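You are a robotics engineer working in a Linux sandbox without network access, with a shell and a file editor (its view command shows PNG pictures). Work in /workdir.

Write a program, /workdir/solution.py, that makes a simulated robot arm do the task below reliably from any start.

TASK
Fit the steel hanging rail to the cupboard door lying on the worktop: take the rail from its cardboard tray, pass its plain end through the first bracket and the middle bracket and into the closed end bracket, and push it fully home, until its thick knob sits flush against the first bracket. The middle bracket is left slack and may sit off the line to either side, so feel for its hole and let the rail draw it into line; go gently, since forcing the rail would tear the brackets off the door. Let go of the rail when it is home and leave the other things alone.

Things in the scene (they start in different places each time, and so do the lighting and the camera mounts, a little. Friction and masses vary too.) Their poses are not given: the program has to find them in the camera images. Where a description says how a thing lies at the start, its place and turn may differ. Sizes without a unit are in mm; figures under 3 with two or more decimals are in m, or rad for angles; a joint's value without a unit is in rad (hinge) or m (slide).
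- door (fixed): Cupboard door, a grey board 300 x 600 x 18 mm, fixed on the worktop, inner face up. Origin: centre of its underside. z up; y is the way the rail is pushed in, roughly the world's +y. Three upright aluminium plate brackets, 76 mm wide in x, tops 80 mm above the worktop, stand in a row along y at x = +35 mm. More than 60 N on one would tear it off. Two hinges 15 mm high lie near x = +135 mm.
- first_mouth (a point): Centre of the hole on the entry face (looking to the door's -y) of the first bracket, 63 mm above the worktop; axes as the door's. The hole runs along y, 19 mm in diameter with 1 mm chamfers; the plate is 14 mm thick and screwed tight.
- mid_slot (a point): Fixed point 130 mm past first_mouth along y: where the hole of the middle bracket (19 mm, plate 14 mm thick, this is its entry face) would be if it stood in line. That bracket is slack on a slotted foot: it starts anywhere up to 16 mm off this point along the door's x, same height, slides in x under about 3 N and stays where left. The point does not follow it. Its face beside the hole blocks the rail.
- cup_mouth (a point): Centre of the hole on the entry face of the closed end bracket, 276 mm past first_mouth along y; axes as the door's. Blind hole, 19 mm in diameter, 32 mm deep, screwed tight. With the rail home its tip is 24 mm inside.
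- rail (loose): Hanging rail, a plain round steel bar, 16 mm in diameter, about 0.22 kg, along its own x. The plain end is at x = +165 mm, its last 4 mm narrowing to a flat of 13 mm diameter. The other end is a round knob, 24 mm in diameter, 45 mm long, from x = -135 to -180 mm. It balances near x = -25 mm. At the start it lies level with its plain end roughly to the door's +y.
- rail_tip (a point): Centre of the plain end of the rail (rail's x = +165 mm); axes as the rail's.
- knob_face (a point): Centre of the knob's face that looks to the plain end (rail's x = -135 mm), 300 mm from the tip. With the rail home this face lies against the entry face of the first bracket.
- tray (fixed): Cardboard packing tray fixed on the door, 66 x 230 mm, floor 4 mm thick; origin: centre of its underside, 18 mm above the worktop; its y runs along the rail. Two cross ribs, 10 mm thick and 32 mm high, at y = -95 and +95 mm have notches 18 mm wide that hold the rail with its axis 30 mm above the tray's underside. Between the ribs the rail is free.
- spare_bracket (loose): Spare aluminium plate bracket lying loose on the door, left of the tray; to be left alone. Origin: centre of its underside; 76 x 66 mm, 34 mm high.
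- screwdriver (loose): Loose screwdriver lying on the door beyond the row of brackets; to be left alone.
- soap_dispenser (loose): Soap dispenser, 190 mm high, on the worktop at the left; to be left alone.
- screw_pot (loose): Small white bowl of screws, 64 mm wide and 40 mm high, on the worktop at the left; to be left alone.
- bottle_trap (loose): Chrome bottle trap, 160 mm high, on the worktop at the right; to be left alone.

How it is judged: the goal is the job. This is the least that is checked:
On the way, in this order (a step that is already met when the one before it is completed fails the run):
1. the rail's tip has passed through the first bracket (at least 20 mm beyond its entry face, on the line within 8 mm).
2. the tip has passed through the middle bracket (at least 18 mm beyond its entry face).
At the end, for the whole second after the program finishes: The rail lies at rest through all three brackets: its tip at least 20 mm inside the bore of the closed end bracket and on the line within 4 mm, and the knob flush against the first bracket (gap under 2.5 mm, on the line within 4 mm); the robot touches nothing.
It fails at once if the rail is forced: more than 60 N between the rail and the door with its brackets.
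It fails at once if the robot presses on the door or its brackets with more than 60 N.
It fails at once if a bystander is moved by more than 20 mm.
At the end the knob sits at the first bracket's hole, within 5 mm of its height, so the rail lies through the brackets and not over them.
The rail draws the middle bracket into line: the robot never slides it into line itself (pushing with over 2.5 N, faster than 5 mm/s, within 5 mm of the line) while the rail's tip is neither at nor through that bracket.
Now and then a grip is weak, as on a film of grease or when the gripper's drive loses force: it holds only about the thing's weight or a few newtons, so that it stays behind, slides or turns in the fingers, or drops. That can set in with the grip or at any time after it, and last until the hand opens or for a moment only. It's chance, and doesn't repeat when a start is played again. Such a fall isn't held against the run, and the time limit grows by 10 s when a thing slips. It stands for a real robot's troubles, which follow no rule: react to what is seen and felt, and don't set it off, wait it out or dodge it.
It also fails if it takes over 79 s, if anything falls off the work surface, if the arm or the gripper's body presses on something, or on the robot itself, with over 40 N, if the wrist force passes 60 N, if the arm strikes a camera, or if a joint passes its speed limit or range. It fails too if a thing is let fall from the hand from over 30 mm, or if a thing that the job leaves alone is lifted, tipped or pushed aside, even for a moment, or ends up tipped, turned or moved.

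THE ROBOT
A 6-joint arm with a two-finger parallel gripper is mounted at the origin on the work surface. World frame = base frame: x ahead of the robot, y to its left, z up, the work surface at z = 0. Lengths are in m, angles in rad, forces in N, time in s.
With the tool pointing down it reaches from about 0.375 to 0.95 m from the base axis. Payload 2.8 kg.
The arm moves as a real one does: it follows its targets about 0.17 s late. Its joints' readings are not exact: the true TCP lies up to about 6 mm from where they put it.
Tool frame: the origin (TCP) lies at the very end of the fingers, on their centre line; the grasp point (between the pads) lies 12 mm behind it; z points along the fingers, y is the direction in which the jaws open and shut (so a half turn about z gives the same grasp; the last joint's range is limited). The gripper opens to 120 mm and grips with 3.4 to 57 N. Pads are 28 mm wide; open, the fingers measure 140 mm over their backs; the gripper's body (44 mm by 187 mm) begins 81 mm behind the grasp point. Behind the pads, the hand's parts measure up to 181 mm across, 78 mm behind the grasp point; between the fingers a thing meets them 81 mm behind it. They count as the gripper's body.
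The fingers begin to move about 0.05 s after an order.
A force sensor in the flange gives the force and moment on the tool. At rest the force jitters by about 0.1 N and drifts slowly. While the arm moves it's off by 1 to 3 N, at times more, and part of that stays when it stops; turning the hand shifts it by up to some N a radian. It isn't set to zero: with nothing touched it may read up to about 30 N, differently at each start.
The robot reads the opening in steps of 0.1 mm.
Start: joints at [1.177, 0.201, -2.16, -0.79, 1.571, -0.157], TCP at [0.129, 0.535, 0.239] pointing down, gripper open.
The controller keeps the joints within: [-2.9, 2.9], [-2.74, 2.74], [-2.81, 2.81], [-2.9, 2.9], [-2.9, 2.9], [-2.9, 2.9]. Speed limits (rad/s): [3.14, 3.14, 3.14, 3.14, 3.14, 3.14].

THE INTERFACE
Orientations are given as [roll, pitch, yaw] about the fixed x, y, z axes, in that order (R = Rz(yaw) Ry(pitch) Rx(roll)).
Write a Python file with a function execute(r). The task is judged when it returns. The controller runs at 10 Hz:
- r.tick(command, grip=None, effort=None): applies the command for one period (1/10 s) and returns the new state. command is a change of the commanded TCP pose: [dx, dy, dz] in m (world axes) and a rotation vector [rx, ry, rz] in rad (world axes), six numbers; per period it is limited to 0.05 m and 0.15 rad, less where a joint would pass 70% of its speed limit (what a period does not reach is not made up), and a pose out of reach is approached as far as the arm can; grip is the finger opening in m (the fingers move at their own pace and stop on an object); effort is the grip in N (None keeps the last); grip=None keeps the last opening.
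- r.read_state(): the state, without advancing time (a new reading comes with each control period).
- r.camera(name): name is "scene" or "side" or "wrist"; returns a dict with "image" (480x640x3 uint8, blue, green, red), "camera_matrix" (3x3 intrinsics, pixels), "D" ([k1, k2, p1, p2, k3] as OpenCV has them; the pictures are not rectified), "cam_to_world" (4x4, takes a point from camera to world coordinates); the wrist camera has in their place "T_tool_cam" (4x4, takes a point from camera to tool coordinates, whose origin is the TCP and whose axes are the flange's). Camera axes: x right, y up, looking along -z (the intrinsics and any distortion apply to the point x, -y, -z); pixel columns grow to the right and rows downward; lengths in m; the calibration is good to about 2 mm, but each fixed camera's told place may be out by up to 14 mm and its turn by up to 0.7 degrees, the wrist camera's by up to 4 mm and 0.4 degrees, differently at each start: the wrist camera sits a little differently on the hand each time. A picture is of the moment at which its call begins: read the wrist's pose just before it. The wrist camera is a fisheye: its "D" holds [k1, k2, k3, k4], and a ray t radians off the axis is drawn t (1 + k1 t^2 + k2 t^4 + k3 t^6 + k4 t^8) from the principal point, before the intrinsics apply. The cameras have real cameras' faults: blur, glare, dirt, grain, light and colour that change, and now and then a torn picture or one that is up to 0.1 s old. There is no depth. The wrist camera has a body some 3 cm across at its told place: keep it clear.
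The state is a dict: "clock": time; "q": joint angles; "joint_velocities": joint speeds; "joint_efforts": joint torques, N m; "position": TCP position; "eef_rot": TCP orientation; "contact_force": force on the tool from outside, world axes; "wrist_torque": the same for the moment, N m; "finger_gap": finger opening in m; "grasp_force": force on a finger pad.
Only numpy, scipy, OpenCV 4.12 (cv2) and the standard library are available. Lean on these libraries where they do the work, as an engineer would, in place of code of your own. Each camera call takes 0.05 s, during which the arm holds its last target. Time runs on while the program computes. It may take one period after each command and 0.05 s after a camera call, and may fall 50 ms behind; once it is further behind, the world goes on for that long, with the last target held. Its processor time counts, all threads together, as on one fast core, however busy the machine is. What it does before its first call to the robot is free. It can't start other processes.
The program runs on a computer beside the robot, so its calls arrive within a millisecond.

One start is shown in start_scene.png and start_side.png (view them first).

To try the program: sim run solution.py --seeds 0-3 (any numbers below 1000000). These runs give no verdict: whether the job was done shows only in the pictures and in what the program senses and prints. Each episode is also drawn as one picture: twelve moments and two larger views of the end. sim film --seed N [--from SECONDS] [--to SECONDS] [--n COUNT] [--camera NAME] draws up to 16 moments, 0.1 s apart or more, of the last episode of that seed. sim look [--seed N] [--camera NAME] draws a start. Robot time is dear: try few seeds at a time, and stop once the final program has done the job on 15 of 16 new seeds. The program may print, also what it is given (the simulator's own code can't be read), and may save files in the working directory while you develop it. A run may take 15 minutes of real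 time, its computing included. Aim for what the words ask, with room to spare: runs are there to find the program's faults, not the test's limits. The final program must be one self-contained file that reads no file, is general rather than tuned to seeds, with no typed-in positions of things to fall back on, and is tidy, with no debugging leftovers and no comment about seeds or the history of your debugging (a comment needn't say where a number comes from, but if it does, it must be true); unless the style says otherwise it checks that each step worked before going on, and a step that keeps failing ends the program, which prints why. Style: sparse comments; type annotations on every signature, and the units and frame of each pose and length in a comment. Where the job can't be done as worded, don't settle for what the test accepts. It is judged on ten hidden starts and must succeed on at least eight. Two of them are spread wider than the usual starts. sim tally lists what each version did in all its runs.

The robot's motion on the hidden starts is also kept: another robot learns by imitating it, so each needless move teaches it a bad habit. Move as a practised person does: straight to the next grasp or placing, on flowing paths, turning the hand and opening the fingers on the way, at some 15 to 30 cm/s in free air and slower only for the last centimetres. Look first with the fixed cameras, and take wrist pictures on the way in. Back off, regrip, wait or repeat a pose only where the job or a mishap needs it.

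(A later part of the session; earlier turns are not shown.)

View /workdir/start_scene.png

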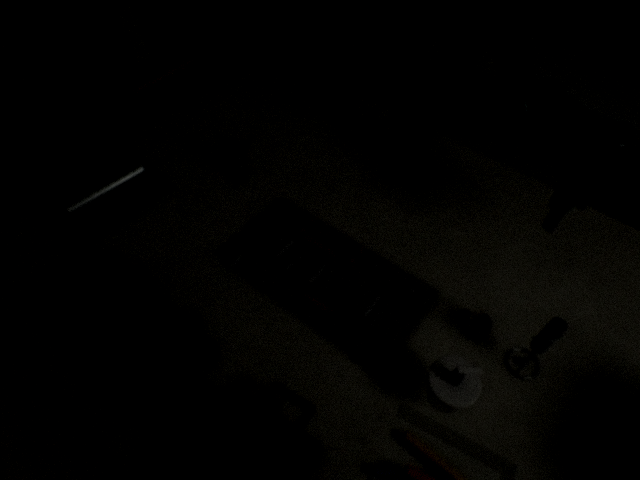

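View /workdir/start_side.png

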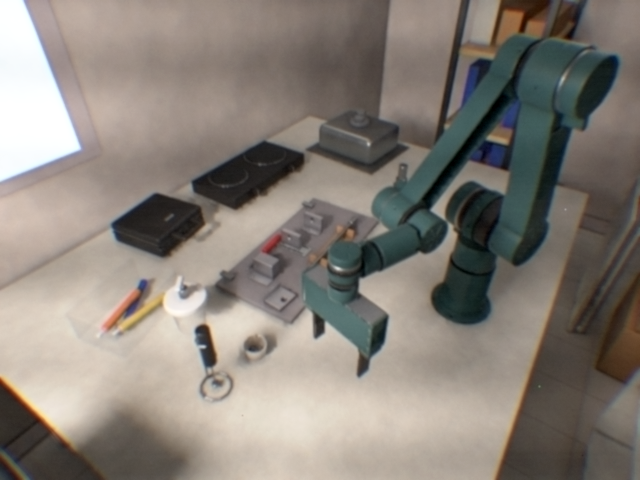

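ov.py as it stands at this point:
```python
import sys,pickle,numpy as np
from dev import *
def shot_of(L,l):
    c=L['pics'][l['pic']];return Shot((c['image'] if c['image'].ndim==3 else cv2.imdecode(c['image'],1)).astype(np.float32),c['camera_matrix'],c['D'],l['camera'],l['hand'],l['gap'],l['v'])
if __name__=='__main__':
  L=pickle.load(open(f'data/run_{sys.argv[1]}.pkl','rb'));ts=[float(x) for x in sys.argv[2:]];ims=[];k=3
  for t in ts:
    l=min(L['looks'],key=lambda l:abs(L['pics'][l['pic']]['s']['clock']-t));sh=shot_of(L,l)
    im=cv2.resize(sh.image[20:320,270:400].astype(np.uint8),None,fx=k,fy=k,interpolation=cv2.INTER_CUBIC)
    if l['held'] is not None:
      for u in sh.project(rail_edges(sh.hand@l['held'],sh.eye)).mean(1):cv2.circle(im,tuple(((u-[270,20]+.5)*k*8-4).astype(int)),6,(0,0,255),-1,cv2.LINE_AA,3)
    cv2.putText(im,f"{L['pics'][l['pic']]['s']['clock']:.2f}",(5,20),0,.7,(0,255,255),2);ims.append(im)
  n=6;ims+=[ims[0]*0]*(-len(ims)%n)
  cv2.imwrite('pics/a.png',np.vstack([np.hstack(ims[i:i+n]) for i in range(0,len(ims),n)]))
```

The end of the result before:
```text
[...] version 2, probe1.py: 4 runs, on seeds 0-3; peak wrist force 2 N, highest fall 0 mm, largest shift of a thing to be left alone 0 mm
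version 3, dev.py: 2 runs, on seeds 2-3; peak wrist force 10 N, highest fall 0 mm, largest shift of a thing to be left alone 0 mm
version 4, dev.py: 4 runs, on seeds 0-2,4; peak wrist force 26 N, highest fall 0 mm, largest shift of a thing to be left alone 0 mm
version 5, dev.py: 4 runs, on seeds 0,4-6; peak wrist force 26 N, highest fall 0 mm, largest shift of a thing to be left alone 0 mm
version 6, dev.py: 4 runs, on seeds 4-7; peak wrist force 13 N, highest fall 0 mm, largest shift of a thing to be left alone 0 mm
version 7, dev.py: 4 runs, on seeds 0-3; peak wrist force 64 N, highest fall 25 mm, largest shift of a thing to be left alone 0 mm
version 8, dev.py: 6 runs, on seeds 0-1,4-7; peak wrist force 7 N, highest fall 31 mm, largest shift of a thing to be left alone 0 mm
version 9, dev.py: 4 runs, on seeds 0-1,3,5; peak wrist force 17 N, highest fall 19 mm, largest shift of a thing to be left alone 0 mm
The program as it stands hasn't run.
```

```bash
cd /workdir; OMP_NUM_THREADS=1 python3 show.py 10526 19.4 27.6 | cut -c1-230
```

```bash
cd /workdir; OMP_NUM_THREADS=1 python3 ov.py 10526 19.5 20.3 20.8 21.2 22.5 23.5 24.0 24.3 24.5 24.9 25.3 25.7
```

View /workdir/pics/a.png

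```text
      look True [66.8 68.0 -1.3] [571.1 -16.4  58.5] [  -6.1   11.1 -140.1] slide -3.2500000000000004 rest None
19.47 tip [ -2.7 164.1   0.2] hand [  1.1 -66.3 -15.4] tgt [  1.0 -65.3 -15.0] pitch [0.0 0.7] F [-1.3  0.3 -1.8] M [2.0 5.6 3.2] gap 15.3 35.0
== open
19.57 tip [ -2.1 164.6   0.5] hand [  1.4 -65.8 -15.2] tgt [  1.0 -65.3 -15.0] pitch [0.2 0.7] F [-0.2  0.5  0.1] M [4.9 1.9 0.3] gap 21.6 0.0
19.67 tip [ -2.3 164.6   0.2] hand [  1.2 -65.8 -15.3] tgt [  1.0 -65.3 -15.0] pitch [0.7 0.7] F [-1.2  1.4 -0.2] M [ 7.4  3.4 -0.6] gap 40.2 0.0
19.77 tip [ -2.0 164.5   0.4] hand [  1.6 -65.9 -15.0] tgt [  1.0 -68.0 -15.1] pitch [0.9 0.7] F [-0.4  1.2  0.6] M [ 6.8  1.5 -1.1] gap 43.6 0.0
19.87 tip [ -2.2 164.6   0.3] hand [  1.4 -65.8 -15.2] tgt [  1.2 -76.0 -15.5] pitch [0.7 0.6] F [-0.9  0.4 -0.1] M [ 6.7  2.3 -2.1] gap 43.9 0.0
19.97 tip [ -3.3 160.6   0.3] hand [  1.3 -69.7 -15.3] tgt [  1.4 -89.4 -16.2] pitch [0.3 0.5] F [-0.8  1.1  0.5] M [14.0  5.4 -0.9] gap 44.0 0.0
      look True [72.5 68.9  1.8] [571.1 -16.7  58.5] [  -5.6   11.2 -139.9] slide -3.2500000000000004 rest (array([  35.1, -122.9,   61.6,  -20.0, 1586.6]), 1, 1.0)
20.12 tip [ -1.9  80.1 -15.3] hand [  1.1 -84.9 -15.1] tgt [   1.7 -107.1  -17.1] pitch [1.5 0.7] F [-0.6  1.6 -0.0] M [12.8  3.9 -1.6] gap 44.0 0.0
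20.22 tip [ -2.5  66.7 -15.5] hand [  0.5 -98.2 -15.2] tgt [   2.0 -125.7  -18.0] pitch [1.5 0.4] F [-2.1  0.5  0.7] M [ 7.3  4.1 -0.6] gap 44.0 0.0
20.32 tip [ -1.5  49.4 -16.6] hand [   1.2 -115.6  -16.4] tgt [   2.3 -140.2  -18.7] pitch [1.6 0.3] F [ 0.0  1.4 -0.0] M [ 5.4  3.0 -1.2] gap 44.0 0.0
      look True [62.8 68.5  0.5] [570.5 -16.7  58.0] [  -5.1   10.6 -141.1] slide -3.2500000000000004 rest (array([  35.1, -122.9,   61.6,  -20.0, 1586.6]), 2, 1.0)
20.47 tip [  1.2  28.2 -17.3] hand [   3.7 -136.8  -16.9] tgt [   2.9 -150.6  -18.9] pitch [2.7 0.4] F [-0.7  0.7 -0.1] M [ 4.9  0.5 -2.4] gap 44.0 0.0
20.57 tip [  1.2  19.2 -18.1] hand [   3.8 -145.8  -17.7] tgt [   2.8 -156.8  -19.4] pitch [2.7 0.2] F [-0.6  1.1 -0.1] M [ 5.7  3.6 -1.1] gap 44.0 0.0
20.67 tip [  0.7  11.9 -19.2] hand [   3.2 -153.1  -18.9] tgt [   2.6 -158.8  -19.6] pitch [ 1.9 -0.0] F [-0.2  1.2 -0.9] M [ 6.0  2.6 -2.2] gap 44.0 0.0
      look True [70.2 70.9 -0.1] [570.3 -16.5  57.9] [  -5.0   11.2 -140.9] slide -3.2500000000000004 rest (array([  35.1, -122.9,   61.6,  -20.0, 1586.6]), 3, 1.0)
== close
20.82 tip [  0.5   6.6 -19.8] hand [   3.0 -158.4  -19.6] tgt [   2.8 -159.0  -19.5] pitch [1.5 0.1] F [-1.1  1.0  0.3] M [ 5.5  3.7 -2.1] gap 44.0 0.0
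20.92 tip [  0.3   5.9 -20.0] hand [   2.9 -159.0  -19.8] tgt [   2.8 -159.0  -19.5] pitch [1.2 0.1] F [-1.5  1.2 -0.0] M [ 5.1  2.9 -2.0] gap 37.8 0.0
21.02 tip [  0.3   5.8 -19.9] hand [   3.0 -159.2  -19.8] tgt [   2.8 -159.0  -19.5] pitch [1.0 0.1] F [-1.3  1.6  0.6] M [10.0  3.9  2.1] gap 23.0 35.0
21.12 tip [  0.3   5.8 -19.9] hand [   3.0 -159.2  -19.8] tgt [   2.8 -159.0  -19.5] pitch [0.8 0.1] F [-1.2  2.0  0.2] M [14.5  2.5  2.3] gap 23.0 35.0
      look True [75.3 71.3 -0.0] [570.4 -15.7  58.1] [  -5.0   11.4 -140.5] slide -3.5 rest (array([  35.1, -122.9,   61.6,  -20.0, 1586.6]), 4, 1.0)
== push
21.27 tip [  0.3   5.1 -20.1] hand [   3.0 -159.9  -20.0] tgt [   3.4 -157.3  -18.8] pitch [0.6 0.9] F [-0.9  2.1  0.9] M [16.5 -0.6  2.6] gap 23.0 35.0
21.37 tip [  0.3   5.1 -20.2] hand [   2.9 -159.9  -20.1] tgt [   3.6 -152.2  -17.5] pitch [0.4 6.4] F [-0.9  2.0  1.5] M [16.4 -3.7  1.2] gap 23.0 35.0
      look True [76.4 71.6 -0.0] [570.4 -15.7  58.1] [  -4.9   11.6 -140.2] slide -3.5 rest None
21.52 tip [ -2.7 170.3   0.6] hand [   3.2 -156.7  -20.1] tgt [   3.5 -147.2  -16.0] pitch [ 4.6 13.9] F [-1.2 -0.7  1.1] M [-14.4   1.5   0.5] gap 23.0 35.0
21.62 tip [ -2.6 175.2  -0.1] hand [   3.8 -151.9  -19.6] tgt [   3.2 -142.1  -14.9] pitch [ 8.2 19.7] F [-1.4  0.2 -0.5] M [6.1 8.8 2.0] gap 23.0 35.0
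21.72 tip [ -2.5 180.8  -0.3] hand [   4.5 -146.5  -17.5] tgt [   2.8 -136.7  -14.7] pitch [15.2 20.8] F [-1.3 -0.4  0.1] M [-7.7 15.0 10.8] gap 23.0 35.0
      look True [72.8 71.5  0.2] [570.5 -15.8  58.3] [  -5.3   11.5 -139.8] slide -3.2500000000000004 rest None
21.87 tip [ -3.9 189.0  -0.5] hand [   2.7 -138.3  -16.8] tgt [   2.1 -129.8  -14.8] pitch [17.7 20.6] F [-0.0 -0.2  0.6] M [-6.0 -4.6 -5.4] gap 23.0 35.0
21.97 tip [ -3.5 194.2  -0.5] hand [   1.9 -133.1  -16.5] tgt [   1.2 -119.3  -14.7] pitch [18.7 20.7] F [-1.0  0.3 -0.8] M [ -5.9 -10.4  -7.3] gap 23.0 35.0
22.07 tip [ -3.0 202.7  -0.3] hand [   1.2 -124.7  -16.1] tgt [   0.5 -108.5  -14.6] pitch [19.6 20.7] F [ 0.4 -0.4  0.4] M [-7.8 -6.0 -0.8] gap 23.0 35.0
      look True [69.8 69.4 -0.1] [570.6 -15.7  58.5] [  -5.6   11.3 -139.8] slide -3.2500000000000004 rest None
22.22 tip [ -1.9 216.1  -0.1] hand [   0.2 -111.3  -15.8] tgt [ -0.0 -97.7 -14.7] pitch [19.8 20.6] F [-0.5  0.1 -1.3] M [-5.0 -0.6  2.4] gap 23.0 35.0
22.32 tip [ -1.1 224.4  -0.1] hand [  -0.1 -103.0  -15.7] tgt [ -0.1 -86.8 -14.7] pitch [20.1 20.7] F [-0.4  1.0 -0.5] M [-7.1  4.2 10.4] gap 23.0 35.0
22.42 tip [ -0.6 234.5  -0.0] hand [ -0.2 -92.9 -15.5] tgt [ -0.0 -75.9 -14.6] pitch [20.5 20.7] F [-1.5  0.1 -1.6] M [-8.2  9.4 14.3] gap 23.0 35.0
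      look True [64.9 69.0 -0.5] [571.0 -15.8  58.4] [  -6.0   11.3 -140.0] slide -3.2500000000000004 rest None
22.57 tip [ -1.6 248.5   0.2] hand [ -0.5 -78.9 -15.3] tgt [ -0.2 -65.3 -14.6] pitch [20.3 20.5] F [-1.3 -0.5 -0.6] M [-9.8 14.8 16.9] gap 23.0 35.0
22.67 tip [ -1.2 256.5   0.1] hand [ -0.5 -70.8 -15.3] tgt [ -0.1 -57.9 -14.6] pitch [20.7 20.7] F [-1.7 -0.1 -1.1] M [-3.3 22.8 24.2] gap 23.0 35.0
22.77 tip [ -1.1 264.5   0.1] hand [ -0.5 -62.9 -15.3] tgt [ -0.1 -54.2 -14.6] pitch [20.9 20.7] F [-2.3  0.3 -0.1] M [-1.9 27.9 25.1] gap 23.0 35.0
      look True [56.4 67.6 -1.4] [571.2 -16.0  58.4] [  -6.5   11.4 -140.6] slide -3.2500000000000004 rest None
22.92 tip [ -1.9 271.6   0.2] hand [ -0.7 -55.8 -15.2] tgt [ -0.2 -51.1 -14.5] pitch [20.8 20.5] F [-2.3  0.2 -0.3] M [-8.2 31.4 30.5] gap 23.0 35.0
23.02 tip [ -1.5 274.2   0.1] hand [ -0.8 -53.2 -15.2] tgt [ -0.1 -48.2 -14.5] pitch [20.9 20.6] F [-2.8 -0.4 -0.3] M [-10.3  34.3  33.2] gap 23.0 35.1
23.12 tip [ -1.3 277.0   0.1] hand [ -0.9 -50.3 -15.2] tgt [ -0.1 -45.2 -14.6] pitch [21.0 20.7] F [-2.4 -0.3 -0.7] M [-10.2  36.1  33.7] gap 23.0 35.1
      look True [60.1 69.4 -2.0] [571.0 -16.7  58.6] [  -6.2   10.7 -140.6] slide -3.2500000000000004 rest None
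23.27 tip [ -0.9 281.3  -0.5] hand [ -1.0 -46.1 -15.3] tgt [ -0.0 -41.8 -14.7] pitch [22.3 20.9] F [-3.1 -1.2 -0.8] M [-25.6  43.3  17.6] gap 23.0 35.0
23.37 tip [ -0.9 283.7  -0.4] hand [ -1.1 -43.7 -15.4] tgt [ -0.0 -39.0 -14.6] pitch [21.9 20.9] F [-2.3 -0.5 -0.4] M [-15.6  36.8  11.3] gap 23.0 35.0
23.47 tip [ -0.9 286.3  -0.2] hand [ -1.1 -41.1 -15.3] tgt [ -0.0 -36.2 -14.6] pitch [21.6 20.9] F [-2.6 -1.0 -0.8] M [-9.6 36.3 12.4] gap 23.0 35.0
      look True [64.9 68.1 -1.4] [571.0 -17.1  58.8] [  -5.6   10.4 -140.5] slide -3.2500000000000004 rest None
23.62 tip [  0.4 290.3  -0.5] hand [ -0.5 -37.1 -15.3] tgt [ -0.1 -33.1 -14.7] pitch [22.4 21.2] F [-2.4 -1.2 -1.6] M [-16.9  36.5  14.1] gap 23.0 35.0
23.72 tip [  0.5 292.5  -0.4] hand [ -0.3 -35.0 -15.2] tgt [ -0.0 -30.3 -14.7] pitch [22.4 21.1] F [-3.1 -1.1 -0.6] M [-15.9  38.4  14.7] gap 23.0 35.0
23.82 tip [  0.3 295.0  -0.3] hand [ -0.2 -32.4 -15.2] tgt [ -0.0 -28.2 -14.6] pitch [22.4 21.0] F [-1.9 -0.8 -1.5] M [-13.2  37.7  10.7] gap 23.0 35.0
      look True [64.5 68.2 -1.0] [571.2 -17.3  58.9] [  -5.4   10.3 -140.3] slide -2.75 rest None
23.97 tip [  0.4 298.1  -0.4] hand [ -0.2 -29.3 -15.1] tgt [ -0.1 -26.1 -14.6] pitch [22.7 21.0] F [-2.5 -0.4 -2.0] M [-13.8  37.1   7.4] gap 23.0 35.0
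24.07 tip [  0.3 299.8  -0.1] hand [ -0.1 -27.6 -15.1] tgt [ -0.1 -24.2 -14.6] pitch [21.9 20.9] F [-2.5 -0.4 -2.5] M [-17.1  32.9   6.7] gap 23.0 35.0
24.17 tip [  0.3 301.6   0.1] hand [ -0.0 -25.8 -15.0] tgt [ -0.0 -22.3 -14.6] pitch [21.6 20.9] F [-2.1 -0.6 -1.5] M [-17.5  34.9   5.5] gap 23.0 35.0
      look True [68.5 68.2 -0.3] [571.2 -17.4  59.0] [  -4.9   10.1 -140.2] slide -2.75 rest None
24.32 tip [  0.5 302.2  -2.0] hand [ -0.2 -25.3 -15.2] tgt [ -0.1 -20.3 -14.7] pitch [27.4 21.2] F [-1.9 -6.5 -2.2] M [-120.5   33.7    7.7] gap 23.0 35.0
      look True [68.7 67.1 -0.2] [571.3 -17.6  59.0] [  -4.8   10.2 -140.2] slide -2.5 rest None
== recover
== open
24.47 tip [  1.2 306.4   1.3] hand [  0.7 -21.0 -14.6] tgt [ -0.1 -20.1 -14.6] pitch [19.2 21.3] F [-1.5 -1.9 -0.6] M [-14.5   4.5   0.4] gap 29.3 0.0
24.57 tip [  1.1 307.4   1.5] hand [  0.9 -20.0 -14.5] tgt [ -0.1 -20.1 -14.6] pitch [18.7 21.3] F [-0.5  0.3 -0.0] M [-2.2  0.4 -0.6] gap 42.0 0.0
      look True [64.0 68.9 -1.3] [571.2 -17.8  58.8] [  -5.0   10.0 -140.2] slide -2.2500000000000004 rest None
24.72 tip [  1.0 145.4 -17.2] hand [  0.9 -19.6 -14.2] tgt [  0.0 -22.1 -14.6] pitch [17.9 19.2] F [-2.0  0.4 -0.3] M [ 6.2  7.1 -0.5] gap 43.9 0.0
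24.82 tip [  0.9 145.5 -17.0] hand [  1.1 -19.5 -14.1] tgt [  0.3 -28.5 -15.1] pitch [17.8 13.5] F [-1.5  0.8 -0.2] M [ 7.2  3.0 -1.2] gap 44.0 0.0
24.92 tip [ -0.4 141.9 -17.2] hand [  1.1 -23.1 -14.3] tgt [  0.6 -36.8 -15.7] pitch [17.4  6.1] F [-0.9  1.8 -0.5] M [14.1  5.9 -0.4] gap 44.0 0.0
      look True [65.9 69.0  0.3] [571.2 -17.7  58.7] [  -5.2   10.0 -140.2] slide -2.2500000000000004 rest (array([  33.1,  -12.7,   61.7,   -0.0, 1588.6]), 1, 0.97)
25.07 tip [  0.1 131.1 -15.9] hand [  2.1 -33.9 -14.3] tgt [  0.9 -44.8 -16.1] pitch [9.6 1.4] F [-0.4  1.5 -0.5] M [ 7.8  3.4 -0.8] gap 44.0 0.0
25.17 tip [  0.2 124.3 -15.2] hand [  2.7 -40.7 -14.3] tgt [  1.0 -48.6 -16.3] pitch [5.5 0.0] F [-0.7  0.7 -0.2] M [ 6.4  2.0 -2.8] gap 44.0 0.0
== close
25.27 tip [  0.3 118.7 -14.7] hand [  3.0 -46.2 -14.3] tgt [  1.0 -48.6 -16.3] pitch [2.7 0.0] F [-0.5 -0.3 -0.2] M [ 3.5  2.6 -0.1] gap 44.0 0.0
25.37 tip [ -0.0 116.6 -15.1] hand [  2.7 -48.4 -15.0] tgt [  1.0 -48.6 -16.3] pitch [1.1 0.0] F [-0.8  1.1  0.4] M [ 5.8  0.5 -2.8] gap 37.8 0.0
25.47 tip [ -1.5 116.1 -16.2] hand [  1.4 -48.8 -16.1] tgt [  1.0 -48.6 -16.3] pitch [0.7 0.0] F [-4.2  1.4  4.0] M [13.9 78.2  1.1] gap 22.3 35.0
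25.57 tip [ -1.6 116.2 -16.2] hand [  1.4 -48.8 -16.1] tgt [  1.0 -48.6 -16.3] pitch [0.4 0.0] F [-4.3  0.9  4.5] M [11.5 81.6  1.3] gap 22.3 35.0
      look True [67.3 67.8 -0.0] [571.0 -17.2  58.8] [  -4.6   10.1 -140.3] slide -1.75 rest (array([  32.7,   12.3,   61.7,   -0.0, 1588.6]), 2, 1.0)
== push
25.72 tip [ -1.4 115.6 -16.3] hand [  1.6 -49.3 -16.2] tgt [  0.8 -47.6 -15.4] pitch [0.8 1.0] F [-5.1  1.5  5.9] M [13.4 84.5  0.2] gap 22.3 35.0
25.82 tip [ -1.3 115.7 -16.3] hand [  1.6 -49.3 -16.2] tgt [  0.4 -46.1 -14.7] pitch [0.8 1.0] F [-3.7  0.9  5.7] M [ 9.6 56.9  1.7] gap 22.3 35.0
      look True [67.1 68.6  0.0] [571.0 -17.2  58.7] [  -4.2   10.2 -140.3] slide -1.5 rest None
25.97 tip [ -2.0 302.3  -1.7] hand [  1.0 -49.4 -16.4] tgt [  0.1 -44.7 -14.0] pitch [1.3 1.2] F [-2.7  0.4  5.8] M [ 2.5 43.6 10.8] gap 22.3 35.0
26.07 tip [ -0.1 302.4  -2.1] hand [  0.6 -49.3 -16.5] tgt [  0.1 -44.7 -14.0] pitch [2.2 1.2] F [-1.8 -0.6  6.4] M [-15.4  28.0  18.0] gap 22.3 35.0
26.17 tip [  0.6 302.4  -3.0] hand [  0.5 -49.3 -16.5] tgt [  0.1 -44.7 -14.0] pitch [4.9 1.2] F [-1.0 -3.2  5.2] M [-69.4  11.0  20.2] gap 22.3 35.0
26.27 tip [  0.4 302.5  -3.7] hand [  0.0 -49.3 -16.2] tgt [  0.1 -44.7 -14.0] pitch [7.7 1.2] F [-0.7 -6.1  1.2] M [-127.6    2.7   20.4] gap 22.3 35.0
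26.37 tip [  0.2 305.5  -0.8] hand [ -0.1 -46.2 -16.3] tgt [  0.0 -49.3 -16.2] pitch [-0.9  1.2] F [-0.2 -1.9  0.2] M [-13.7   0.8   1.4] gap 28.5 0.0
== open
26.47 tip [  0.4 304.8  -0.8] hand [ -0.2 -46.9 -16.3] tgt [  0.0 -49.3 -16.2] pitch [-1.0  1.2] F [ 0.1 -1.5  0.1] M [-14.9  -1.0  -2.2] gap 41.9 0.0
      look True [64.9 67.2  0.5] [571.1 -17.3  58.6] [  -4.0   10.3 -140.5] slide -1.5 rest (array([  35.0,   12.0,   61.7,   -0.0, 1570.8]), 1, 1.0)
26.62 tip [ -0.8 118.7 -16.0] hand [ -0.3 -46.3 -16.2] tgt [  0.0 -46.9 -16.1] pitch [-1.5  1.3] F [-1.2 -0.1 -0.2] M [-0.6  1.2 -1.7] gap 43.9 0.0
26.72 tip [ -0.9 118.8 -16.1] hand [ -0.4 -46.2 -16.3] tgt [  0.0 -40.1 -16.2] pitch [-1.6  0.9] F [-1.0  0.1 -0.3] M [-0.7  3.3 -1.6] gap 44.0 0.0
26.82 tip [ -0.2 120.3 -16.2] hand [ -0.4 -44.7 -16.2] tgt [  0.0 -31.3 -16.2] pitch [-0.5  0.4] F [-1.2 -1.0  0.2] M [-5.4  2.3 -1.0] gap 44.0 0.0
      look True [62.8 66.9  0.4] [571.1 -17.3  58.6] [  -4.0   10.3 -140.8] slide -1.25 rest (array([  35.0,  -17.0,   61.7,   -0.0, 1570.8]), 2, 0.98)
26.97 tip [ -0.8 129.9 -16.0] hand [ -0.8 -35.1 -16.2] tgt [  0.0 -30.4 -16.3] pitch [-0.9 -0.0] F [-1.3  0.7  0.3] M [ 6.0  2.6 -1.1] gap 44.0 0.0
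27.07 tip [ -1.1 132.5 -16.0] hand [ -0.9 -32.5 -16.2] tgt [  0.0 -37.6 -16.3] pitch [-1.0 -0.3] F [-0.1  1.2 -0.5] M [10.7  0.5  0.6] gap 44.0 0.0
27.17 tip [ -0.7 131.8 -15.9] hand [ -0.5 -33.2 -16.1] tgt [  0.0 -46.8 -16.3] pitch [-1.1 -0.1] F [-0.3  1.6  0.0] M [12.5  1.1 -1.5] gap 44.0 0.0
27.27 tip [ -1.0 125.3 -16.7] hand [ -0.5 -39.7 -16.7] tgt [  0.0 -50.5 -16.3] pitch [ 0.0 -0.0] F [ 0.3  0.7 -0.6] M [ 0.8 -1.3 -0.6] gap 44.0 0.0
27.37 tip [ -0.5 118.9 -16.8] hand [ -0.3 -46.1 -16.8] tgt [  0.0 -52.0 -16.3] pitch [ 0.1 -0.0] F [-0.7  0.7 -0.5] M [1.9 2.5 0.4] gap 44.0 0.0
== close
27.47 tip [ -0.2 115.2 -16.8] hand [ -0.1 -49.8 -16.8] tgt [  0.0 -52.0 -16.3] pitch [ 0.1 -0.0] F [-1.1  1.5  0.9] M [ 5.4  3.4 -2.9] gap 44.0 0.0
27.57 tip [ -0.1 113.6 -16.8] hand [ -0.1 -51.4 -16.8] tgt [  0.0 -52.0 -16.3] pitch [-0.0 -0.0] F [-0.8  1.4  0.7] M [ 7.5  2.9 -1.6] gap 37.8 0.0
```

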